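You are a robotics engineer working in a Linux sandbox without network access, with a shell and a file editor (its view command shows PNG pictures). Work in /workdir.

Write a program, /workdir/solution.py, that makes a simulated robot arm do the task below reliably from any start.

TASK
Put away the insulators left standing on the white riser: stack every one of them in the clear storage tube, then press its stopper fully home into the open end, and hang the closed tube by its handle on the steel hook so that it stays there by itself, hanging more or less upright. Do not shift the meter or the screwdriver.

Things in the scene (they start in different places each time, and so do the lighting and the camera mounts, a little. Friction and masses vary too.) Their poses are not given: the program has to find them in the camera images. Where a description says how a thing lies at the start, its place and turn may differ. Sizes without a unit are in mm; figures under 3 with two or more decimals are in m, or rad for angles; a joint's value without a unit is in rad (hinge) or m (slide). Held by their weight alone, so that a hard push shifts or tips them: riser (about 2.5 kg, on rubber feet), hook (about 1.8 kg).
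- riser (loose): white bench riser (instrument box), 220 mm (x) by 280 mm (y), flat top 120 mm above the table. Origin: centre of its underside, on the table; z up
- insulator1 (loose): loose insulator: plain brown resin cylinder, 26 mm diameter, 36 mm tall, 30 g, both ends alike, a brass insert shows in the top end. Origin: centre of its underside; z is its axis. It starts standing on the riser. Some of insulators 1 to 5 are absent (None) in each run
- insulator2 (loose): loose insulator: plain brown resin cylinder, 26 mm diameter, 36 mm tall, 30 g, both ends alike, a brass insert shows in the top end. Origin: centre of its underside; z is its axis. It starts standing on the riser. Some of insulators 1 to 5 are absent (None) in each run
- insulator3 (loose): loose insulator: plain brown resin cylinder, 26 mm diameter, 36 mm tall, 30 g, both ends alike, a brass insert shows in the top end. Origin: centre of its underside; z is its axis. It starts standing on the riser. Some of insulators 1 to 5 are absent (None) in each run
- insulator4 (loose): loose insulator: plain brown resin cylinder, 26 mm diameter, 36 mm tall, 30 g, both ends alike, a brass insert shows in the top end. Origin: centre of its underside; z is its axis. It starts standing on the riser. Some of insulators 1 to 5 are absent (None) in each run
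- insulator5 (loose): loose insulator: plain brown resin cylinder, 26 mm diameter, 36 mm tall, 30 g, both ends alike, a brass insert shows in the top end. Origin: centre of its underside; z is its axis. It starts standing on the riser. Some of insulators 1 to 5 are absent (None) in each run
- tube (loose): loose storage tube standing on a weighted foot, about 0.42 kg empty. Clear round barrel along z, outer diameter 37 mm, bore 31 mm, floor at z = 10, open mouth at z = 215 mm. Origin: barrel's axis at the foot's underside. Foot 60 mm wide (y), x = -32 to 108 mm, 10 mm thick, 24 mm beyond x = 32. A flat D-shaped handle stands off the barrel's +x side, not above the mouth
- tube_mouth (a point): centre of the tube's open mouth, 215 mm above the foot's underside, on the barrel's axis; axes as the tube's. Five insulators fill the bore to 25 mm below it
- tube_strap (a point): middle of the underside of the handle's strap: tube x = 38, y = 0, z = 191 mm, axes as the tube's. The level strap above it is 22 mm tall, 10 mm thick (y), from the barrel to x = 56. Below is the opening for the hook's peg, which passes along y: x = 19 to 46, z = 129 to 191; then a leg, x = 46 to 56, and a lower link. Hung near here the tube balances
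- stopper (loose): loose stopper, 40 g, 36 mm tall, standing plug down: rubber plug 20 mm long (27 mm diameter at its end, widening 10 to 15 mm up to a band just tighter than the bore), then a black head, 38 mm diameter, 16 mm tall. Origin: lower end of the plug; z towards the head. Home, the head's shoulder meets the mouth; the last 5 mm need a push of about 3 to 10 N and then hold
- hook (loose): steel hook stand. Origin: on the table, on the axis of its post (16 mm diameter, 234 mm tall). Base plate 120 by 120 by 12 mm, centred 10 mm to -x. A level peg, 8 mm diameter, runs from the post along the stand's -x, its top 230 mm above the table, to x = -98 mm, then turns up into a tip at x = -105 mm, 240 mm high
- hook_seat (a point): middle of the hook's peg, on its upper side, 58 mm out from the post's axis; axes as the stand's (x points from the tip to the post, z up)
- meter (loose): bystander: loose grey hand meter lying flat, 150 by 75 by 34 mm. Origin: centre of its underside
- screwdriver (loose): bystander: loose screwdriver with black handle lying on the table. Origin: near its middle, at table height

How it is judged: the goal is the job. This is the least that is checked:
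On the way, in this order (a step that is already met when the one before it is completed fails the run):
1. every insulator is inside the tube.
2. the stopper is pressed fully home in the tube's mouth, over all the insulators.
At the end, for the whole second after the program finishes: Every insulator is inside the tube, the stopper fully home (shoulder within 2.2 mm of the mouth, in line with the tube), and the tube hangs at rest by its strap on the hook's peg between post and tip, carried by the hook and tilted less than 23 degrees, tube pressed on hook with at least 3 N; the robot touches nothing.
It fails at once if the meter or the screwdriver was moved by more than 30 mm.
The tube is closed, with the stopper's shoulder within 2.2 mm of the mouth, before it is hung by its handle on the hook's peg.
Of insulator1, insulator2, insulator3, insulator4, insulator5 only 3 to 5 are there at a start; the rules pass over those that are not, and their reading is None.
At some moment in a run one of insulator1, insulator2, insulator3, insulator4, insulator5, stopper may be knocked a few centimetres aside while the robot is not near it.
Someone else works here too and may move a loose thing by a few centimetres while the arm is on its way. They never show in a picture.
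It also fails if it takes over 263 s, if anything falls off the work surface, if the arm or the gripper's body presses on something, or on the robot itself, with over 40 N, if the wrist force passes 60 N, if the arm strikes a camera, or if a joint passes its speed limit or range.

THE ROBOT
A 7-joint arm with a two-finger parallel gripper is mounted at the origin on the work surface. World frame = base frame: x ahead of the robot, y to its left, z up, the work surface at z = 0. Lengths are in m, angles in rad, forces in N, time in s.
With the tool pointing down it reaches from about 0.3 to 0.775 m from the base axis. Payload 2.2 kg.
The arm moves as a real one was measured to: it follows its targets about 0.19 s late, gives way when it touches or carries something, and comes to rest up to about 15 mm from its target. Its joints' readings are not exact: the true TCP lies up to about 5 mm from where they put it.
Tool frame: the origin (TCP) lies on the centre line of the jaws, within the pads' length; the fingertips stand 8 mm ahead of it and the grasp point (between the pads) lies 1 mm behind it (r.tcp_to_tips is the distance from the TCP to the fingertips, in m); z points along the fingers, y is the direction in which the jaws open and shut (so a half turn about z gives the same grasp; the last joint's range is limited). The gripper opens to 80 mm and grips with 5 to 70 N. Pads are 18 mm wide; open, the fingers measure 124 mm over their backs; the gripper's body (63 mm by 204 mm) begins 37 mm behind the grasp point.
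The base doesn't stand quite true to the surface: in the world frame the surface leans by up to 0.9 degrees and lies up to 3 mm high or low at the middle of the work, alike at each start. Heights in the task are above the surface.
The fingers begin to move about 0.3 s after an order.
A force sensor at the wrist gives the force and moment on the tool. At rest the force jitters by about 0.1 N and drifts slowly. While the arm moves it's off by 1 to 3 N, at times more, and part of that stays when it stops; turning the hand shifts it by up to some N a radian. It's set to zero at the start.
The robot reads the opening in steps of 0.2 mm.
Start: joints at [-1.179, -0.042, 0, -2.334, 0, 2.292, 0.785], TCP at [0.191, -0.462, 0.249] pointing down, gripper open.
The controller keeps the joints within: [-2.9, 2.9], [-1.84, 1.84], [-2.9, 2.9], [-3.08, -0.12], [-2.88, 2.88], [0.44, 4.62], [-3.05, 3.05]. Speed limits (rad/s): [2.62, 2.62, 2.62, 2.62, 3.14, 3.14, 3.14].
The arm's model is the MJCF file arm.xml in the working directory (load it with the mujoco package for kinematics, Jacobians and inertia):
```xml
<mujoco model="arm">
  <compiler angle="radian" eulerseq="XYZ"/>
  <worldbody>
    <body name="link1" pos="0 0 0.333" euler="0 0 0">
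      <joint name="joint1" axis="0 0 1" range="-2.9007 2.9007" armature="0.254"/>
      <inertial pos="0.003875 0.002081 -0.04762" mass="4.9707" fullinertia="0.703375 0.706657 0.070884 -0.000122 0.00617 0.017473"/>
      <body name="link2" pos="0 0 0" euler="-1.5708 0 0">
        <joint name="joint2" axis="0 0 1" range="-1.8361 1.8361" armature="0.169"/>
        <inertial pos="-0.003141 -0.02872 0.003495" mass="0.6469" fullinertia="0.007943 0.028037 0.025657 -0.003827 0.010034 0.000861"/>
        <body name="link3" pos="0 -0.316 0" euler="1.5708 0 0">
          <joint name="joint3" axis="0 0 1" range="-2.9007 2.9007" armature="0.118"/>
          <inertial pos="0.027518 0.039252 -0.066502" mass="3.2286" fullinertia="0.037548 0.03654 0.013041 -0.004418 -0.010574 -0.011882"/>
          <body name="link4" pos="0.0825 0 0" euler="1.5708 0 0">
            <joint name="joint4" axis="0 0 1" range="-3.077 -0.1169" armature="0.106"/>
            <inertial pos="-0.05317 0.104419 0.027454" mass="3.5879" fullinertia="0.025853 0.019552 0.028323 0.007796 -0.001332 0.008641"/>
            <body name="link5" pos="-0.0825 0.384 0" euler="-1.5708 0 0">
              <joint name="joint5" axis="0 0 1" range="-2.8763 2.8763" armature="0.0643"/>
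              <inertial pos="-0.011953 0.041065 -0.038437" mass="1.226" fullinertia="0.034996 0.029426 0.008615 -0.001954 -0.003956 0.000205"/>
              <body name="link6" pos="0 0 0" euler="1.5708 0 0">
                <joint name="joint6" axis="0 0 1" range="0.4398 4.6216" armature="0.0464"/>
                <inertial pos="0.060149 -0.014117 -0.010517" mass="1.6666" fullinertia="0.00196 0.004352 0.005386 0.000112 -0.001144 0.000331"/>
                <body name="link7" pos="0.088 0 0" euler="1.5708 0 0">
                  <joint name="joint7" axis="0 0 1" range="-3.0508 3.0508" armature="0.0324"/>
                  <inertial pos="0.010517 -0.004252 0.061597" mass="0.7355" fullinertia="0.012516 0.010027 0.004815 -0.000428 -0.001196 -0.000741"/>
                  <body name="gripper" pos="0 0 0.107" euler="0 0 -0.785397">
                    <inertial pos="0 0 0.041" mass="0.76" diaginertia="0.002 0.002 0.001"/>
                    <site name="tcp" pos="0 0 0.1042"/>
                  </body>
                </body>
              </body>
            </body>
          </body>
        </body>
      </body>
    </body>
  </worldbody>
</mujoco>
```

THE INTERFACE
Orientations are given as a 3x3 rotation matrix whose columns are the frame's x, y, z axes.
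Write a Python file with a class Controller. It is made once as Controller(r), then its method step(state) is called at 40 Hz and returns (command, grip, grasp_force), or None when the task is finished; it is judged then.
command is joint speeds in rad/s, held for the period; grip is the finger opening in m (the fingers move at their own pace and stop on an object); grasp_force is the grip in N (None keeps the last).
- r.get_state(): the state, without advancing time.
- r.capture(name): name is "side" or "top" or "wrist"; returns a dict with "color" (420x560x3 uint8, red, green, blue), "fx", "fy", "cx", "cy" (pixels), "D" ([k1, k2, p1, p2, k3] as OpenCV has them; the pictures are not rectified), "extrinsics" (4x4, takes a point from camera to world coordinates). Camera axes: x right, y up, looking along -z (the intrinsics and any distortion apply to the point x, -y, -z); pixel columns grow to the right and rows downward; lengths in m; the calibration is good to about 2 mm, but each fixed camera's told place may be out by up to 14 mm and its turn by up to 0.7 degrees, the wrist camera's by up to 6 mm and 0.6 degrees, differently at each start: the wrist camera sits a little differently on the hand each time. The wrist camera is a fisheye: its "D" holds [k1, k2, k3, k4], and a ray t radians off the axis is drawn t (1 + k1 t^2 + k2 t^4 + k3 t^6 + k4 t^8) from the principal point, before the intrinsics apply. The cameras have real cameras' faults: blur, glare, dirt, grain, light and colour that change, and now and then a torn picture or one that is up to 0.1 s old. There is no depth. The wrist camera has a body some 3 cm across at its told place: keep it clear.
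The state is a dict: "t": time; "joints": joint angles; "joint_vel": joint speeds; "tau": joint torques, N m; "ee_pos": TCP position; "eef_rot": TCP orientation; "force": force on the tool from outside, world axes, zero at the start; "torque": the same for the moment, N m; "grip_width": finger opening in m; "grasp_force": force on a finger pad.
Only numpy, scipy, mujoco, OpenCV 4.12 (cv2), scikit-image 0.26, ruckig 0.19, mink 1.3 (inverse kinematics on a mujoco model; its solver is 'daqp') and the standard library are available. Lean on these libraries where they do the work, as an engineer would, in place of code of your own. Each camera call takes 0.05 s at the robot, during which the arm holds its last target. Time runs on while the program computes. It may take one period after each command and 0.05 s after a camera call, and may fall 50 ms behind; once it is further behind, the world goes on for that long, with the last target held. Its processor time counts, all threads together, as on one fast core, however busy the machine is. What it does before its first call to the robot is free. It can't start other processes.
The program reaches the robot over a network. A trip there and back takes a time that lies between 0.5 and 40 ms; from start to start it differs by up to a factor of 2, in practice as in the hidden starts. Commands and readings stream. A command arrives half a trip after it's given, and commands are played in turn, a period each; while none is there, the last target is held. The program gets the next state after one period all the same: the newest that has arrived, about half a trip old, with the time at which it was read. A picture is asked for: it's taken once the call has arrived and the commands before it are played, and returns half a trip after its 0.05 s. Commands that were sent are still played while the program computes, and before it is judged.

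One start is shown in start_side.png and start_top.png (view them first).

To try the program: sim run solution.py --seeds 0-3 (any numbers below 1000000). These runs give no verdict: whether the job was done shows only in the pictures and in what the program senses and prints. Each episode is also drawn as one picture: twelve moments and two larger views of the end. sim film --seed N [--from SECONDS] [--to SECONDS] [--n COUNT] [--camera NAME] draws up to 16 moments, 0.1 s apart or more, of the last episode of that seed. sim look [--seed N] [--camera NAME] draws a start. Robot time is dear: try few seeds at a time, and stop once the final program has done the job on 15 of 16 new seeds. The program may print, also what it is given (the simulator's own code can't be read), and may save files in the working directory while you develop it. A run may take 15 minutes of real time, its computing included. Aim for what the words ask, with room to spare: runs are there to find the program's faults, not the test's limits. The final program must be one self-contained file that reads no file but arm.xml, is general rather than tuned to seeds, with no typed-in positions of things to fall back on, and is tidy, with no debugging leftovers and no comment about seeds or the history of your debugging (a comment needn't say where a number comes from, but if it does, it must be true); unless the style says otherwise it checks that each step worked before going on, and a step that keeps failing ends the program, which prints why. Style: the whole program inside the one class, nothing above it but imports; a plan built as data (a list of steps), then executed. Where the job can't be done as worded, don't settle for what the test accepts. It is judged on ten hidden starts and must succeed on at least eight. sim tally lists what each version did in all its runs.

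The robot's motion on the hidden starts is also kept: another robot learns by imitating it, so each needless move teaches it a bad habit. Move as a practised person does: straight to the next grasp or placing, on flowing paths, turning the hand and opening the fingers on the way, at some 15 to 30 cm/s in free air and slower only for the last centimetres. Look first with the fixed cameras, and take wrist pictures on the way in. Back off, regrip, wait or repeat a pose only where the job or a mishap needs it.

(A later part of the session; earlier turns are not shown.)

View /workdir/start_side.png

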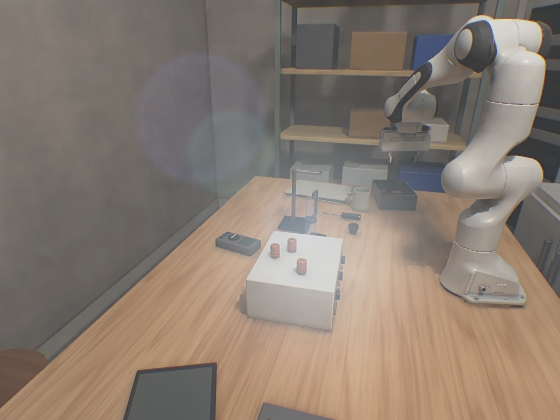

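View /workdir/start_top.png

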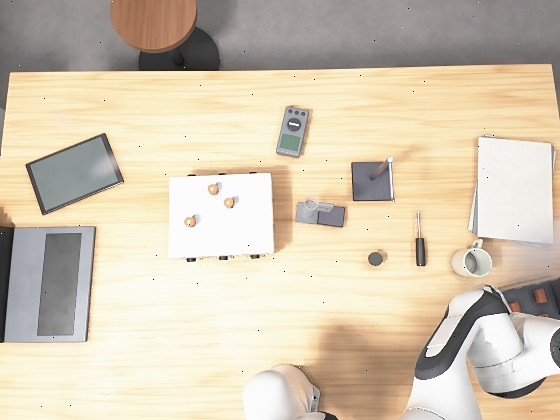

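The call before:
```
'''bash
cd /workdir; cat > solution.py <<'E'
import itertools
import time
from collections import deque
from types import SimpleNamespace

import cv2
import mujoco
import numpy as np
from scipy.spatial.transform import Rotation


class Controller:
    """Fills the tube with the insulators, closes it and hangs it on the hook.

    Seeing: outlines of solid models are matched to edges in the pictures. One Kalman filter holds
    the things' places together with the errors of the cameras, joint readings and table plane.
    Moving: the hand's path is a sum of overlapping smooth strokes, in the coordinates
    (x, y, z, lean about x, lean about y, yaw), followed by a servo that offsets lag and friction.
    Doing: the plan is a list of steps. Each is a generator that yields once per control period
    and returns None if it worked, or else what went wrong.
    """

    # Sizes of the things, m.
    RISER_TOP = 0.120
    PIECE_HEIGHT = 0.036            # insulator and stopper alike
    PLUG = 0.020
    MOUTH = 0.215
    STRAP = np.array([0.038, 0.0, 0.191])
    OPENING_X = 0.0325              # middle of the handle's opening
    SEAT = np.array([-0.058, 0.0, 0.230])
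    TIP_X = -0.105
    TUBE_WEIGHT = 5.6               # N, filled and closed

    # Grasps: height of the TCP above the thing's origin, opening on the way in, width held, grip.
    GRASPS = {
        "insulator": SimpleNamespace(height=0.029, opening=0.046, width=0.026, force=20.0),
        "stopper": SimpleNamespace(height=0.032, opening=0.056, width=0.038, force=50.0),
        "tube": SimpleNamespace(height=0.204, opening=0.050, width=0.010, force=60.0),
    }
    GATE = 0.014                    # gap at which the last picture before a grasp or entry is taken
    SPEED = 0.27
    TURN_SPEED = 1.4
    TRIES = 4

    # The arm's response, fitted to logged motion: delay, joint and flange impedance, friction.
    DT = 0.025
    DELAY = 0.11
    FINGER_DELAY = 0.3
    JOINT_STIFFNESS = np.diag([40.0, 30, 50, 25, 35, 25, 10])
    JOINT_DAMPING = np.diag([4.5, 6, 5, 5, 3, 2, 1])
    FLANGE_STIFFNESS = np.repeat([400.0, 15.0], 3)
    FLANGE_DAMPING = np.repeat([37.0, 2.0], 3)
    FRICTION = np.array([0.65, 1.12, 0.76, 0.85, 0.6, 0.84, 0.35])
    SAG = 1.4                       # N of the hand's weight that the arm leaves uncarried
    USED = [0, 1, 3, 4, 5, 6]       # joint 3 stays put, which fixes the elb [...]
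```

        target = np.clip(self.q_path + np.linalg.solve(stiffness, torque), limits[:, 0] + 0.02, limits[:, 1] - 0.02)
        command = (target - self.q_sent) / self.DT
        command /= max(1.0, np.abs(command).max() / 2.0)
        self.q_sent += command * self.DT
        return command

    # ------------------------------------------------------------------ models of the things

    def make_shapes(self):
        """Solid models, in mm. The collar's and the pads' sizes were measured in wrist pictures."""
        box, rod = self.box, self.rod
        tube = [box(-32, 32, -30, 30, 0, 10, 7), box(32, 108, -30, 30, 0, 24, 7),
                box(18.5, 55.7, -4.8, 4.8, 191, 212.8), box(46, 55.7, -4.8, 4.8, 119, 191, 5),
                box(19, 46, -4.8, 4.8, 119, 129, 5), rod((0, 0, 119), (0, 0, 129), 20.3, solid=False)]
        barrel = rod((0, 0, 10), (0, 0, 215), 18.5, solid=False, shown=False)
        parts = {
            "tube": tube + [barrel],
            "closed tube": tube + [barrel, rod((0, 0, 215), (0, 0, 231), 19)],
            "hook": [box(-70, 50, -60, 60, 0, 12, 8), rod((0, 0, 12), (0, 0, 234), 8, 10),
                     rod((-8, 0, 226), (-98, 0, 226), 4), rod((-98, 0, 226), (-105, 0, 238), 4, shown=False)],
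            "riser": [box(-110, 110, -140, 140, 4, 120, 15)],
            "insulator": [rod((0, 0, 0), (0, 0, 36), 13)],
            "stopper": [rod((0, 0, 20), (0, 0, 36), 19), rod((0, 0, 0), (0, 0, 10), 13.5),
                        rod((0, 0, 14), (0, 0, 20), 15.5, shown=False)],
            "palm": [box(-15, 15, -104, 104, -130, -37, 500)],
            "finger": [box(-10, 10, 0, 15, -10, 8, 500), box(-11, 11, 7, 27, -40, -10, 500)],
        }
        shapes = {kind: self.make_shape(prisms) for kind, prisms in parts.items()}
        # The mouth's rim shows as a thin pale ring: rows with no second face normal.
        angle = np.arange(36) * np.pi / 18
        out, along = np.c_[np.cos(angle), np.sin(angle), 0 * angle], np.c_[-np.sin(angle), np.cos(angle), 0 * angle]
        rim = np.c_[0.0169 * out + [0, 0, self.MOUTH], 0.003 * along, out, 0 * out]
        shapes["tube"].edges = np.vstack([shapes["tube"].edges, rim])
        return shapes

    @staticmethod
    def box(x0, x1, y0, y1, z0, z1, spacing=4):
        corners = np.array([[x0, y0], [x1, y0], [x1, y1], [x0, y1]], float)
        return SimpleNamespace(corners=corners, height=z1 - z0, R=np.eye(3), p=np.array([0.0, 0, z0]),
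                               spacing=spacing, solid=True, shown=True)

    @staticmethod
    def rod(a, b, radius, spacing=4, solid=True, shown=True):
        axis = np.subtract(b, a)
        angle = np.linspace(0, 2 * np.pi, 24 if radius > 10 else 12, endpoint=False)
        radius *= 2 / (1 + np.cos(angle[1] / 2))
        return SimpleNamespace(corners=radius * np.c_[np.cos(angle), np.sin(angle)], height=np.linalg.norm(axis),
                               R=Rotation.align_vectors([axis], [[0, 0, 1]])[0].as_matrix(), p=np.array(a, float),
                               spacing=spacing, solid=solid, shown=shown)

    @staticmethod
    def make_shape(prisms):
        """Edge samples (point, step, two face normals), solids, boxes and a point cloud, in m."""
        edges, solids, boxes, cloud = [], [], [], []
        up = np.array([0.0, 0, 1])
        for prism in prisms:
            low = np.c_[prism.corners, np.zeros(len(prism.corners))]
            high, side = low + prism.height * up, np.roll(low, -1, axis=0) - low
            normal = np.cross(side, up) / np.linalg.norm(side, axis=1)[:, None]
            for i in range(len(low)):
                for a, run, other in ((low[i], side[i], -up), (high[i], side[i], up),
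                                      (low[i], prism.height * up, normal[i - 1])):
                    count = max(1, round(np.linalg.norm(run) / prism.spacing))
                    points = ((a + np.outer(np.arange(count) + 0.5, run / count)) @ prism.R.T + prism.p) / 1000
                    cloud.append(points)
                    if prism.shown:
                        rest = np.r_[prism.R @ run / count / 1000, prism.R @ normal[i], prism.R @ other]
                        edges.append(np.c_[points, np.tile(rest, (count, 1))])
            if prism.solid:
                faces = np.vstack([normal, up, -up]) @ prism.R.T
                solids.append((faces, (np.r_[(normal * low).sum(1), prism.height, 0] + faces @ prism.p) / 1000))
            corners = (np.vstack([low, high]) @ prism.R.T + prism.p) / 1000
            boxes.append(np.r_[corners.max(0) + corners.min(0), np.ptp(corners, axis=0)] / 2)
        cloud = np.vstack(cloud)[::-1]
        cloud = cloud[np.unique(np.floor(cloud / [0.014, 0.014, 0.022]), axis=0, return_index=True)[1]]
        return SimpleNamespace(edges=np.vstack(edges), solids=solids, boxes=np.array(boxes), cloud=cloud)

    # ------------------------------------------------------------------ the filter

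    def add_thing(self, name, kind, x, y, yaw):
        index = len(self.x) + np.arange(4)
        self.x, self.P = np.pad(self.x, (0, 4)), np.pad(self.P, (0, 4))
        self.things[name] = SimpleNamespace(kind=kind, index=index, moved=False)
        self.reset(index, [x, y, yaw, 0], [0.03, 0.03, 0.2, 0.0004])

    def insulators(self):
        return [name for name, thing in self.things.items() if thing.kind == "insulator"]

    def reset(self, index, mean, sigma):
        self.x[index] = mean
        self.P[index], self.P[:, index] = 0.0, 0.0
        self.P[index, index] = np.square(sigma)

    def loosen(self, name, sigma):
        """Allows for a thing having been nudged."""
        index = self.things[name].index[:3]
        self.P[index, index] += np.square([sigma, sigma, 10 * sigma])

    def yaw_of(self, name):
        return self.x[self.things[name].index[2]]

    def stand(self, kind, x, y, yaw, lift=0.0):
        """Rotation and origin of a thing that stands at x, y."""
        height, slope_x, slope_y = self.x[self.PLANE]
        z = height + slope_x * (x - self.MIDDLE) + slope_y * y + lift + self.RISER_TOP * (kind == "insulator")
        return self.rotation([slope_y, -slope_x, 0]) @ self.rotation([0, 0, yaw]), np.array([x, y, z])

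    def pose(self, name):
        thing = self.things[name]
        return self.stand(thing.kind, *self.x[thing.index])

    def held_pose(self, R, p):
        turn = self.held_turn if self.held == "closed tube" else np.diag([1.0, -1, -1])
        return R @ turn, p + R @ self.x[self.HELD]

    def place_camera(self, picture):
        """Sets the picture's camera pose from the filter, and how that pose depends on the state."""
        A = np.zeros((6, len(self.x)))
        if picture.camera == "top":
            picture.R = self.rotation(self.x[self.TOP[3:]]) @ picture.told[:3, :3]
            picture.p = picture.told[:3, 3] + self.x[self.TOP[:3]]
            A[:, self.TOP] = np.eye(6)
        else:
            R, p, J = self.kinematics(picture.q + self.x[self.JOINTS])
            shake = self.x[self.SHAKE[:6]] - self.x[self.SHAKE[6]] * picture.twist
            R, p = self.rotation(shake[3:]) @ R, p + shake[:3]
            picture.hand = R, p
            picture.R = R @ self.rotation(self.x[self.MOUNT[3:]]) @ self.mount[:3, :3]
            picture.p = p + R @ (self.mount[:3, 3] + self.x[self.MOUNT[:3]])
            A[:, self.JOINTS] = J
            A[:, self.SHAKE] = np.c_[np.eye(6), -picture.twist]
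            A[:3] += np.cross(A[3:].T, picture.p - p).T
            A[:3, self.MOUNT[:3]] = A[3:, self.MOUNT[3:]] = R
        picture.A = A

    def linearise(self, picture, name, match):
        """Distances in pixels from the model's outline to the matched edges, and their Jacobian."""
        self.place_camera(picture)
        on_hand = name in ("pads", "held")
        R, p = picture.hand if name == "pads" else self.held_pose(*picture.hand) if on_hand else self.pose(name)
        points = match.points @ R.T + p
        pixels, slopes = self.project_with_slopes(picture, points)
        g = np.einsum("ni,nij->nj", match.normals, slopes)
        J = -np.c_[g, np.cross(points - picture.p, g)] @ picture.A
        if on_hand:
            J[:, self.MOUNT[-1] + 1:] = 0.0
            if name == "held":
                J[:, self.HELD] = g @ picture.hand[0]
        else:
            turn = np.cross(points - p, g)
            J[:, self.things[name].index] = np.c_[g[:, :2], turn[:, 2], g[:, 2]]
            J[:, self.PLANE] = np.c_[g[:, 2], g[:, 2] * (p[0] - self.MIDDLE) - turn[:, 1], g[:, 2] * p[1] + turn[:, 0]]
        J[:, self.SWELL[0]] = ~match.rim * (picture.camera == "wrist")
        return ((match.pixels - pixels) * match.normals).sum(1) - J[:, self.SWELL[0]] * self.x[self.SWELL[0]], J

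    def absorb(self, picture, name, match, limit=np.inf):
        """Updates the filter from matched edges, unless that would surprise it by more than limit."""
        prior, information = self.x.copy(), np.linalg.inv(self.P)
        weights = match.weights / (0.55 if picture.camera == "wrist" else 1.2) ** 2
        for _ in range(3):
            misses, J = self.linearise(picture, name, match)
            H = information + J.T * weights @ J
            self.x = self.x + np.linalg.solve(H, J.T @ (weights * misses) - information @ (self.x - prior))
        change = self.x - prior
        match.surprise = change @ information @ change + weights @ self.linearise(picture, name, match)[0] ** 2 \
            - weights @ match.misses ** 2
        accepted = match.surprise < limit
        if accepted:
            self.P = np.linalg.inv(H)
        else:
            self.x = prior
        self.place_camera(picture)
        return accepted

    # ------------------------------------------------------------------ pictures

    def photo(self, camera):
        shot = self.r.capture(camera)
        self.state = self.r.get_state()
        self.history.append(self.state)
        self.tick = time.process_time() + 0.03
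        color = cv2.medianBlur(shot["color"], 3) if camera == "top" else shot["color"]
        picture = SimpleNamespace(camera=camera, image=cv2.GaussianBlur(color.astype(np.float32), (0, 0), 0.6),
                                  focal=np.array([shot["fx"], shot["fy"]]), centre=np.array([shot["cx"], shot["cy"]]),
                                  D=shot["D"], told=shot["extrinsics"], tensor=None, opening=self.state["grip_width"])
        if camera == "wrist":
            self.time_picture(picture)
        self.place_camera(picture)
        return picture

    def time_picture(self, picture):
        """Finds the joint angles at which a wrist picture was taken, and how unsure its pose is."""
        q = self.state["joints"].copy()
        R, p, J = self.kinematics(q)
        if not self.strokes and not hasattr(self, "mount"):
            self.mount = np.linalg.inv(np.block([[R, p[:, None]], [np.zeros(3), 1.0]])) @ picture.told
        hand = picture.told @ np.linalg.inv(self.mount)
        offset = np.r_[hand[:3, 3] - p, self.rotation_vector(hand[:3, :3] @ R.T)]
        q[self.USED] += np.linalg.solve(J[:, self.USED], offset)
        past = min(self.history, key=lambda s: abs(s["t"] - self.now + 0.12))
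        picture.q = q
        picture.twist = J @ (self.state["joints"] - past["joints"]) / max(self.now - past["t"], self.DT)
        speed, turn = np.linalg.norm(picture.twist[:3]), np.linalg.norm(picture.twist[3:])
        self.reset(self.SHAKE, 0.0, [0.0003 + 0.006 * speed] * 3 + [0.001 + 0.006 * (turn + speed)] * 3 + [0.04])

    def snap(self):
        """A wrist picture. The target is sent ahead first, as it stands still during the call."""
        self.lead = 0.035
        yield
        return self.photo("wrist")

    @staticmethod
    def project(picture, points):
        local = (points - picture.p) @ picture.R
        flat, depth, D = local[..., :2] * [1, -1], -local[..., 2], picture.D
        radius = np.hypot(flat[..., 0], flat[..., 1]) + 1e-12
        if picture.camera == "wrist":
            t = np.arctan2(radius, depth)
            drawn = t * np.polyval([*D[::-1], 1], t * t)
        else:
            t = np.minimum(radius / depth, 1.0)
            drawn = t * np.polyval([D[4], D[1], D[0], 1], t * t)
        return picture.centre + picture.focal * flat * (drawn / radius)[..., None]

    def project_with_slopes(self, picture, points):
        pixels = self.project(picture, points[:, None] + np.vstack([np.zeros(3), 1e-4 * np.eye(3)]))
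        return pixels[:, 0], (pixels[:, 1:] - pixels[:, :1]).transpose(0, 2, 1) / 1e-4

    @staticmethod
    def sample(image, pixels):
        """The image at an (n, m, 2) array of pixel positions."""
        return cv2.remap(image, pixels.astype(np.float32), None, cv2.INTER_LINEAR, borderMode=cv2.BORDER_REPLICATE)

    # ------------------------------------------------------------------ outlines

    def solids(self, picture, skip=None):
        """Everything that may hide a thing, as convex solids (face normals, offsets)."""
        placed = [(thing.kind, *self.pose(name)) for name, thing in self.things.items() if name != skip]
        if picture.camera == "wrist":
            R, p = picture.hand
            placed += [("palm", R, p)]
            placed += [("finger", R * [side, side, 1], p + side * picture.opening / 2 * R[:, 1]) for side in (1, -1)]
            if self.held and skip != "held":
                placed += [(self.held, *self.held_pose(R, p))]
        return [(faces @ R.T, offsets + faces @ (p @ R))
                for kind, R, p in placed for faces, offsets in self.shapes[kind].solids]

    @staticmethod
    def hidden(eye, points, solids):
        if not solids or not len(points):
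            return np.zeros(len(points), bool)
        faces, offsets = np.vstack([s[0] for s in solids]), np.concatenate([s[1] for s in solids])
        first = np.cumsum([0] + [len(s[1]) for s in solids[:-1]])
        rate = (points - eye) @ faces.T + 1e-12
        crossing = (offsets - faces @ eye) / rate
        enters = np.maximum.reduceat(np.where(rate < 0, crossing, 0), first, axis=1)
        leaves = np.minimum.reduceat(np.where(rate > 0, crossing, 1), first, axis=1)
        return (np.maximum(enters, 0) < np.minimum(leaves, 1)).any(1)

    def outline(self, picture, shape, R, p, solids):
        """The visible samples of a shape's silhouette, in its own frame."""
        eye, edges = (picture.p - p) @ R, shape.edges
        view = eye - edges[:, :3]
        keep = (view * edges[:, 6:9]).sum(1) * (view * edges[:, 9:]).sum(1) <= 0
        edges, view = edges[keep], view[keep] / np.linalg.norm(view[keep], axis=1)[:, None]
        points, steps, rim = edges[:, :3], edges[:, 3:6], ~edges[:, 9:].any(1)
        out = np.cross(view, steps)
        out *= (np.sign((out * (edges[:, 6:9] + edges[:, 9:])).sum(1)) / (np.linalg.norm(out, axis=1) + 1e-12))[:, None]
        own = ~self.hidden(eye, points + np.where(rim[:, None], 0.002 * view, 0.0008 * out - 0.003 * view), shape.solids)
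        world = (points + 0.001 * (out + view)) @ R.T + p
        pixels = self.project(picture, world)
        keep = own & ~self.hidden(picture.p, world, solids)
        keep &= np.all((pixels > 6) & (pixels < np.array(picture.image.shape[1::-1]) - 6), axis=1)
        if picture.camera == "wrist":
            keep &= np.linalg.norm(pixels - picture.centre, axis=1) < 215
        return SimpleNamespace(points=points[keep], steps=steps[keep], out=out[keep], rim=rim[keep],
                               share=keep.sum() / max(own.sum(), 1))

    def draw(self, picture, outline, R, p):
        """Pixel, outward normal, pixels per metre of movement and length of each outline sample."""
        pixels, slopes = self.project_with_slopes(picture, outline.points @ R.T + p)
        along = np.einsum("nij,nj->ni", slopes, outline.steps @ R.T)
        length = np.linalg.norm(along, axis=1) + 1e-9
        normals = along[:, ::-1] * [1, -1] / length[:, None]
        g = np.einsum("ni,nij->nj", normals, slopes)
        sign = np.sign((g * (outline.out @ R.T)).sum(1))[:, None]
        return pixels, normals * sign, g * sign, length

    def find_edges(self, picture, pixels, normals, rim, spread):
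        """Offset along each normal to the likeliest edge (on the rim, pale line), and its strength."""
        reach = np.ceil(2.5 * spread) + 1.5
        k = np.arange(-reach, reach + 0.1, 0.5)
        line = pixels[:, None] + k[:, None] * normals[:, None]
        along = 0.8 * normals[:, None, ::-1] * [1, -1]
        profile = sum(self.sample(picture.image, line + a * along) for a in (-1, 0, 1)) / 3
        slope = profile[:, 4:-2] - profile[:, 2:-4] + 0.5 * (profile[:, 5:-1] - profile[:, 1:-5])
        strength = np.sqrt((slope * slope).mean(2)) / 2
        blue = profile[rim][..., 2]
        left, right = blue[:, :-6], blue[:, 6:]
        strength[rim] = 1.5 * np.maximum(0, blue[:, 3:-3] - np.maximum(left, right) / 2 - (left + right) / 4)
        k, middle = k[4:-4], strength[:, 1:-1]
        peak = (middle >= strength[:, 2:]) & (middle > strength[:, :-2])
        i, j = np.arange(len(pixels)), np.argmax(peak * middle / (middle + 25) * np.exp(-0.5 * (k / spread) ** 2), axis=1)
        a, b, c = strength[i, j], strength[i, j + 1], strength[i, j + 2]
        offsets = k[j] + 0.5 * np.clip(0.5 * (a - c) / np.minimum(a - 2 * b + c, -1e-6), -0.5, 0.5)
        return offsets, peak[i, j] * b * b / (b * b + 7.0 ** 2)

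    def align(self, picture, shape, R, p, sigma, solids, pivot=None, spreads=(3, 2, 1.4, 1, 0.8)):
        """Pulls a shape's outline on to the picture's edges. sigma limits shift and turn."""
        outline = self.outline(picture, shape, R, p, solids) if solids is not None else shape
        if len(outline.points) < 10:
            return None
        stiffness, moved = np.diag(1 / np.square([*sigma, 0.3])), np.zeros(7)
        pivot = p if pivot is None else pivot
        R0, p0 = R, p
        for spread in spreads:
            pixels, normals, g, length = self.draw(picture, outline, R, p)
            swell = (self.x[self.SWELL[0]] * (picture.camera == "wrist") + moved[6]) * ~outline.rim
            offsets, strength = self.find_edges(picture, pixels + normals * swell[:, None], normals, outline.rim, spread)
            size = np.minimum(length, 6) / 6
            weights = size * strength / (1 + (offsets / (0.7 * spread)) ** 2)
            J = np.c_[g, np.cross(outline.points @ R.T + p - pivot - moved[:3], g), ~outline.rim]
            change = np.linalg.solve(J.T * weights @ J / 0.4 ** 2 + stiffness,
                                     J.T @ (weights * offsets) / 0.4 ** 2 - stiffness @ moved)
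            moved += change
            turn = self.rotation(moved[3:6])
            R, p = turn @ R0, pivot + moved[:3] + turn @ (p0 - pivot)
        misses = offsets - J @ change
        fit = size * strength * np.exp(-0.5 * (misses / 0.6) ** 2)
        return SimpleNamespace(R=R, p=p, points=outline.points, rim=outline.rim, normals=normals, misses=misses,
                               pixels=pixels + normals * (swell + offsets)[:, None], weights=weights,
                               quality=fit.sum() / size.sum(), length=6 * size.sum(), share=outline.share)

    def scan(self, picture, outline, R, p, shifts):
        """How well an outline lies on edges at each of many shifts."""
        if picture.tensor is None:
            gx, gy = (cv2.Sobel(picture.image, cv2.CV_32F, *d, scale=1 / 8) for d in ((1, 0), (0, 1)))
            mean = np.full((1, 3), 1 / 3, np.float32)
            tensor = cv2.merge([cv2.transform(product, mean) for product in (gx * gx, gx * gy, gy * gy)])
            picture.tensor = cv2.GaussianBlur(tensor / (tensor[..., :1] + tensor[..., 2:] + 50), (0, 0), 1.1)
        _, normals, _, length = self.draw(picture, outline, R, p)
        few = np.unique(np.linspace(0, len(length) - 1, 60).astype(int))
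        (nx, ny), size = normals[few].T, np.minimum(length[few], 4)
        tensor = self.sample(picture.tensor, self.project(picture, outline.points[few] @ R.T + p + shifts[:, None]))
        basis = np.c_[nx * nx - 0.5 * ny * ny, 3 * nx * ny, ny * ny - 0.5 * nx * nx]
        return np.einsum("snk,nk->s", tensor, basis * size[:, None]) / size.sum()

    @staticmethod
    def grid(half_x, half_y, step):
        x, y = np.meshgrid(np.arange(-half_x, half_x + 1e-6, step), np.arange(-half_y, half_y + 1e-6, step))
        return np.c_[x.ravel(), y.ravel(), np.zeros(x.size)]

    @staticmethod
    def peaks(places, scores, count, apart):
        """Indices of the best scores whose places lie apart from each other."""
        scores, found = scores.copy(), []
        while len(found) < count and np.isfinite(scores.max()):
            found.append(np.argmax(scores))
            scores[np.linalg.norm(places - places[found[-1]], axis=1) < apart] = -np.inf
        return found

    # ------------------------------------------------------------------ seeing things

    def look(self, names, wanted, reach=0.064):
        picture = yield from self.snap()
        return (yield from self.see(picture, names, wanted, reach))

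    def see(self, picture, names, wanted=None, reach=0.064):
        """Updates the named things from a picture and returns those that were seen.

        A thing that is in plain view but does not fit where it should be is searched for nearby.
        """
        seen = []
        for name in names:
            if name not in self.things:
                continue
            yield from self.breathe()
            thing, solids = self.things[name], self.solids(picture, name)
            thing.moved = False
            match = self.fit(picture, thing.kind, *self.pose(name), solids)
            if name != wanted and (match is None or match.share < 0.6 or match.length < 50):
                continue
            if not self.convincing(match, thing.kind, 0.1):
                found = yield from self.search(picture, name, solids, reach)
                if found and (match is None or found.quality > match.quality + 0.08):
                    match = found
            if not self.convincing(match, thing.kind):
                continue
            if not self.absorb(picture, name, match, 40.0):
                if name != wanted and not self.convincing(match, thing.kind, 0.1):
                    continue
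                self.displace(picture, name, match)
            seen.append(name)
        return seen

    def displace(self, picture, name, match):
        """Starts afresh on a thing that has been moved; the riser takes its insulators along."""
        thing = self.things[name]
        R, p = self.pose(name)
        turn = self.rotation_vector(match.R @ R.T)[2]
        self.reset(thing.index[:3], [*match.p[:2], self.yaw_of(name) + turn], [0.03, 0.03, 0.2])
        self.absorb(picture, name, match)
        thing.moved = True
        if name == "riser":
            R_new, p_new = self.pose(name)
            for other in self.insulators():
                place = p_new + R_new @ R.T @ (self.pose(other)[1] - p)
                self.reset(self.things[other].index[:2], place[:2], [0.01, 0.01])
                self.things[other].moved = True

    def fit(self, picture, kind, R, p, solids):
        sigma = [0.008, 0.008, 0.004, 0.008, 0.008, 0.08 if kind in ("tube", "hook", "riser") else 0.001]
        match = self.align(picture, self.shapes[kind], R, p, sigma, solids)
        if match and kind in ("insulator", "stopper"):
            inward = match.pixels - 2.0 * match.normals, match.pixels + 2.5 * match.normals
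            inside, outside = np.log(np.median(self.sample(picture.image, np.array(inward)), axis=1) + 10)
            darker = outside - inside
            right_colour = darker[2] - darker[0] > 0.08 if kind == "insulator" else darker[0] > 0.2
            match.quality *= right_colour
        return match

    @staticmethod
    def convincing(match, kind, margin=0.0):
        least = {"tube": 0.45, "closed tube": 0.45, "hook": 0.5, "riser": 0.45, "insulator": 0.6, "stopper": 0.55}
        return match is not None and match.quality > least[kind] + margin

    def search(self, picture, name, solids, reach):
        """The best match for a thing within reach of where it was."""
        thing = self.things[name]
        R, p = self.pose(name)
        shifts = self.grid(reach, reach, 0.004)
        if thing.kind == "insulator":
            for other in self.insulators():
                if other != name:
                    shifts = shifts[np.linalg.norm(p + shifts - self.pose(other)[1], axis=1) > 0.022]
        turns = [0.0] if thing.kind in ("insulator", "stopper") else [0.0, -0.12, 0.12, -0.24, 0.24]
        starts = []
        for turn in turns:
            turned = R @ self.rotation([0, 0, turn])
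            outline = self.outline(picture, self.shapes[thing.kind], turned, p, [])
            if len(outline.points) >= 10:
                scores = self.scan(picture, outline, turned, p, shifts)
                starts += [(scores[i], turned, p + shifts[i]) for i in self.peaks(shifts, scores, 3, 0.015)]
            yield from self.breathe()
        matches = []
        for _, turned, place in sorted(starts, key=lambda start: -start[0])[:4]:
            matches.append(self.fit(picture, thing.kind, turned, place, solids))
            yield from self.breathe()
        return max((m for m in matches if m and m.share > 0.3), key=lambda m: m.quality, default=None)

    def see_pads(self, picture, search=False):
        """Locates the wrist camera on the hand from the outline of the black pads."""
        lines = [((8.75, 2, 6.3), (8.75, 7, 6.3), (1, 0, 1)), ((-8.75, 2, -8.3), (-8.75, 6, -8.3), (-1, 0, -1))]
        if not self.held:
            lines += [((7.5, 0, 6.3), (4, 0, 6.3), (0, -1, 0)), ((-8.75, 0, -3.5), (-8.75, 0, -7), (0, -1, 0))]
        else:
            lines = lines[:1] * 2
        rows = np.array([np.r_[(np.add(a, u * np.subtract(b, a)) / 1000 + [0, picture.opening / 2, 0]) * flip,
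                               np.subtract(b, a) / 3000 * flip, np.multiply(out, flip)]
                         for a, b, out in lines for u in np.linspace(0, 1, 5) for flip in ([1, 1, 1], [1, -1, 1])])
        pads = SimpleNamespace(points=rows[:, :3], steps=rows[:, 3:6], out=rows[:, 6:],
                               rim=np.zeros(len(rows), bool), share=1.0)
        R, p = picture.hand
        if search:
            shifts = np.vstack([self.grid(0.008, 0.008, 0.001) + [0, 0, z] for z in (-0.004, 0, 0.004)]) @ R.T
            pixels = self.project(picture, pads.points @ R.T + p + shifts[:, None])
            normals = self.draw(picture, pads, R, p)[1]
            outside, inside = (self.sample(picture.image, pixels + side * normals)[..., 0] for side in (1.5, -1.5))
            p = p + shifts[np.argmax(np.log((outside + 20) / (inside + 20)).sum(1))]
        match = self.align(picture, pads, R, p, [0.003 if search else 0.001] * 3 + [0.004] * 3, None,
                           spreads=(1.2, 1, 0.8))
        return match.quality > 0.55 and self.absorb(picture, "pads", match, 40.0)

    def see_held(self, picture):
        """Measures how the piece sits between the fingers."""
        R, p = self.held_pose(*picture.hand)
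        match = self.align(picture, self.shapes[self.held], R, p, [0.002] * 3 + [0.005] * 3,
                           self.solids(picture, "held"), spreads=(2, 1.4, 1, 0.8))
        if match and match.quality > 0.5:
            self.absorb(picture, "held", match, 25.0)

    def find_furniture(self, picture):
        """Finds riser, hook, tube and stopper anywhere within reach. Returns what is missing."""
        step = 0.004
        x, y = np.meshgrid(np.arange(0.1, 0.95, step), np.arange(-0.75, 0.75, step))
        places = np.c_[x.ravel(), y.ravel()]
        free = (np.abs(np.linalg.norm(places, axis=1) - 0.55) < 0.27) & (places[:, 0] > 0.25)

        def from_above(height):
            return np.log(self.sample(picture.image, self.project(picture, np.dstack([x, y, 0 * x + height]))) + 15)

        # name, size and middle of its plainest face, the face's height, its shade, yaws to try
        faces = [("riser", (0.22, 0.28), 0.0, 0.12, (-0.5, 0, 1), 1), ("hook", (0.12, 0.12), -0.01, 0.012, (-1, 0, 0.4), 4),
                 ("tube", (0.14, 0.06), 0.038, 0.018, (-1, 0, 0.4), 2), ("stopper", (0.038, 0.038), 0.0, 0.03, (-1, 0, 0.2), 1)]
        for name, size, middle, height, shade, ways in faces:
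            view = from_above(height) @ np.float32(shade)
            yaws = [0.0] if name == "stopper" else np.arange(0, np.pi / (1 + (ways == 4)), 0.13)
            scores = np.array([cv2.filter2D(view, -1, self.stencil(size, yaw, step, name == "stopper")).ravel()
                               for yaw in yaws])
            matches = []
            for i in self.peaks(places, np.where(free, scores.max(0), -np.inf), 5 if name == "stopper" else 3, 0.05):
                for yaw in yaws[scores[:, i].argmax()] + np.arange(ways) * 2 * np.pi / ways:
                    origin = places[i] - middle * np.array([np.cos(yaw), np.sin(yaw)])
                    match = self.fit(picture, name, *self.stand(name, *origin, yaw), self.solids(picture))
                    if match:
                        match = self.fit(picture, name, match.R, match.p, self.solids(picture))
                    matches += [match] if match else []
            best = max(matches, key=lambda m: m.quality, default=None)
            if not self.convincing(best, name, -0.1):
                return name
            self.add_thing(name, name, *best.p[:2], np.arctan2(best.R[1, 0], best.R[0, 0]))
            self.absorb(picture, name, best)
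            local = np.abs((places - best.p[:2]) @ best.R[:2, :2] - [middle, 0])
            free &= np.any(local > np.array(size) / 2 + 0.01, axis=1)

        # Whatever else is not the colour of the table is best kept out from under the hand.
        view = cv2.blur(from_above(0.02), (3, 3))
        warmth = (view[..., 0] - view[..., 2]).ravel()
        self.clutter = places[warmth < 0.4 * np.median(warmth[free])]
        return None

    @staticmethod
    def stencil(size, yaw, step, round_):
        """A filter that compares a band just inside a face's outline with one just outside."""
        half = int(np.hypot(*size) / 2 / step) + 5
        x, y = np.meshgrid(*[np.arange(-half, half + 1) * step] * 2)
        along, across = x * np.cos(yaw) + y * np.sin(yaw), y * np.cos(yaw) - x * np.sin(yaw)
        outside = np.hypot(x, y) - size[0] / 2 if round_ else np.maximum(abs(along) - size[0] / 2, abs(across) - size[1] / 2)
        inner, outer = (np.exp(-0.5 * ((outside - band) / 0.004) ** 2) for band in (-0.007, 0.007))
        return (inner / inner.sum() - outer / outer.sum()).astype(np.float32)

    def find_insulators(self, picture):
        """Adds every insulator on the riser's top that is not yet known."""
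        R, p = self.pose("riser")
        places = (self.grid(0.104, 0.134, 0.004) + [0, 0, self.RISER_TOP]) @ R.T + p
        body = places[:, None] + self.grid(0.007, 0.007, 0.007) + [0, 0, 0.026]
        color = np.log(self.sample(picture.image, self.project(picture, body)) + 10)
        redness = (color[..., 0] - color[..., 2]).mean(1)
        redness -= np.median(redness)
        for i in self.peaks(places, np.where(redness > 0.12, redness, -np.inf), 10, 0.028):
            known = [self.pose(name)[1] for name in self.insulators()]
            match = self.fit(picture, "insulator", R, places[i], self.solids(picture))
            if match:
                match = self.fit(picture, "insulator", R, match.p, self.solids(picture))
            if self.convincing(match, "insulator", -0.1) and all(np.linalg.norm(match.p - k) > 0.024 for k in known):
                name = f"insulator {len(self.x) // 4 - 11}"
                self.add_thing(name, "insulator", *match.p[:2], 0.0)
                self.absorb(picture, name, match)
E
cd dev; cat > off.py <<'E'
import sys,os,pickle,time,numpy as np,cv2
sys.path.insert(0,'/workdir'); os.chdir('/workdir')
from solution import Controller
np.set_printoptions(precision=2,suppress=True,linewidth=180)
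class R:
    tcp_to_tips=.008
    def __init__(s,st,d): s.st=st; s.d=d
    def get_state(s): return s.st
    def capture(s,n): return s.d[n][0]
def overlay(c,pic,z,names=None):
    im=cv2.resize(pic.image.clip(0,255).astype(np.uint8),None,fx=z,fy=z,interpolation=cv2.INTER_CUBIC)
    for n,t in c.things.items():
        Rr,p=c.pose(n); o=c.outline(pic,c.shapes[t.kind],Rr,p,c.solids(pic,n))
        if len(o.points):
            for a in c.project(pic,o.points@Rr.T+p): im[int((a[1]+.5)*z):int((a[1]+.5)*z)+2,int((a[0]+.5)*z):int((a[0]+.5)*z)+2]=(0,0,255)
    return im
if __name__=='__main__':
    L=[]
    for i in (map(int,sys.argv[1:]) if sys.argv[1:] else range(14)):
        st,d=pickle.load(open(f'dev/probe{i}.pkl','rb')); c=Controller(R(st,d))
        log=[]; ab=c.absorb
        def absorb(pic,n,m,lim=np.inf):
            r=ab(pic,n,m,lim); log.append(f'{n[:3]}:{m.quality:.2f}'+('' if r else 'X')); return r
        c.absorb=absorb
        t=time.process_time(); g=c.survey()
        try:
            while True: next(g)
        except StopIteration as e: res=e.value
        print(i,res,round(time.process_time()-t,2),' '.join(log),c.x[:3]*1e3,c.x[22].round(2))
        L.append(overlay(c,c.photo('top'),2)[160:620,200:900])
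    while len(L)%3: L.append(L[0]*0)
    cv2.imwrite('dev/T.png',np.vstack([np.hstack(L[k:k+3]) for k in range(0,len(L),3)])[...,::-1])
E
OMP_NUM_THREADS=1 python off.py
```

View /workdir/dev/T.png

```text
0 cannot find the tube 1.79 ris:0.69 hoo:0.75 [0. 0. 0.] 0.0
1 None 2.0 ris:0.74 hoo:0.52 tub:0.53 sto:0.88 ins:0.78 ins:0.80 ins:0.84 ins:0.85 ins:0.86 pad:0.82 [3.1  3.59 0.06] -0.08
2 None 2.23 ris:0.85 hoo:0.62 tub:0.37 sto:0.85 ins:0.91 ins:0.89 ins:0.79 ins:0.90 ins:0.86 pad:0.82 [ 4.71 -0.81 -0.99] -0.13
3 None 1.84 ris:0.88 hoo:0.59 tub:0.49 sto:0.85 ins:0.89 ins:0.89 ins:0.84 ins:0.90 ins:0.91 pad:0.75 [-0.05 -0.86  1.88] -0.11
4 None 1.99 ris:0.74 hoo:0.62 tub:0.40 sto:0.93 ins:0.91 ins:0.85 ins:0.88 ins:0.84 ins:0.91 pad:0.79 [-0.41 -0.55 -5.08] -0.06
5 None 2.16 ris:0.70 hoo:0.75 tub:0.44 sto:0.89 ins:0.80 ins:0.85 ins:0.80 ins:0.84 ins:0.73 pad:0.79 [-2.75 -1.84 -4.12] -0.0
6 None 1.91 ris:0.79 hoo:0.68 tub:0.44 sto:0.90 ins:0.78 ins:0.84 ins:0.82 pad:0.77 [ 0.54 -2.1   3.31] -0.15
7 None 1.9 ris:0.83 hoo:0.62 tub:0.43 sto:0.89 ins:0.84 ins:0.77 ins:0.77 ins:0.75 pad:0.80 [1.06 1.05 0.09] 0.04
8 None 1.97 ris:0.74 hoo:0.74 tub:0.42 sto:0.82 ins:0.78 ins:0.87 ins:0.75 pad:0.79 [ 1.37 -2.75  0.17] -0.08
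9 None 1.93 ris:0.75 hoo:0.63 tub:0.42 sto:0.87 ins:0.77 ins:0.71 ins:0.70 ins:0.68 pad:0.76 [2.29 1.86 0.23] -0.02
10 None 1.91 ris:0.91 hoo:0.56 tub:0.45 sto:0.85 ins:0.86 ins:0.86 ins:0.84 pad:0.84 [ 4.31  3.03 -3.41] -0.01
11 None 2.22 ris:0.87 hoo:0.76 tub:0.57 sto:0.92 ins:0.76 ins:0.83 ins:0.80 ins:0.90 ins:0.90 pad:0.82 [ 4.81 -1.59 -1.88] -0.02
12 cannot find the tube 1.85 ris:0.79 hoo:0.57 [0. 0. 0.] 0.0
13 None 2.15 ris:0.85 hoo:0.67 tub:0.38 sto:0.84 ins:0.77 ins:0.66 ins:0.76 pad:0.81 [ 1.67 -3.13  0.93] -0.07
```

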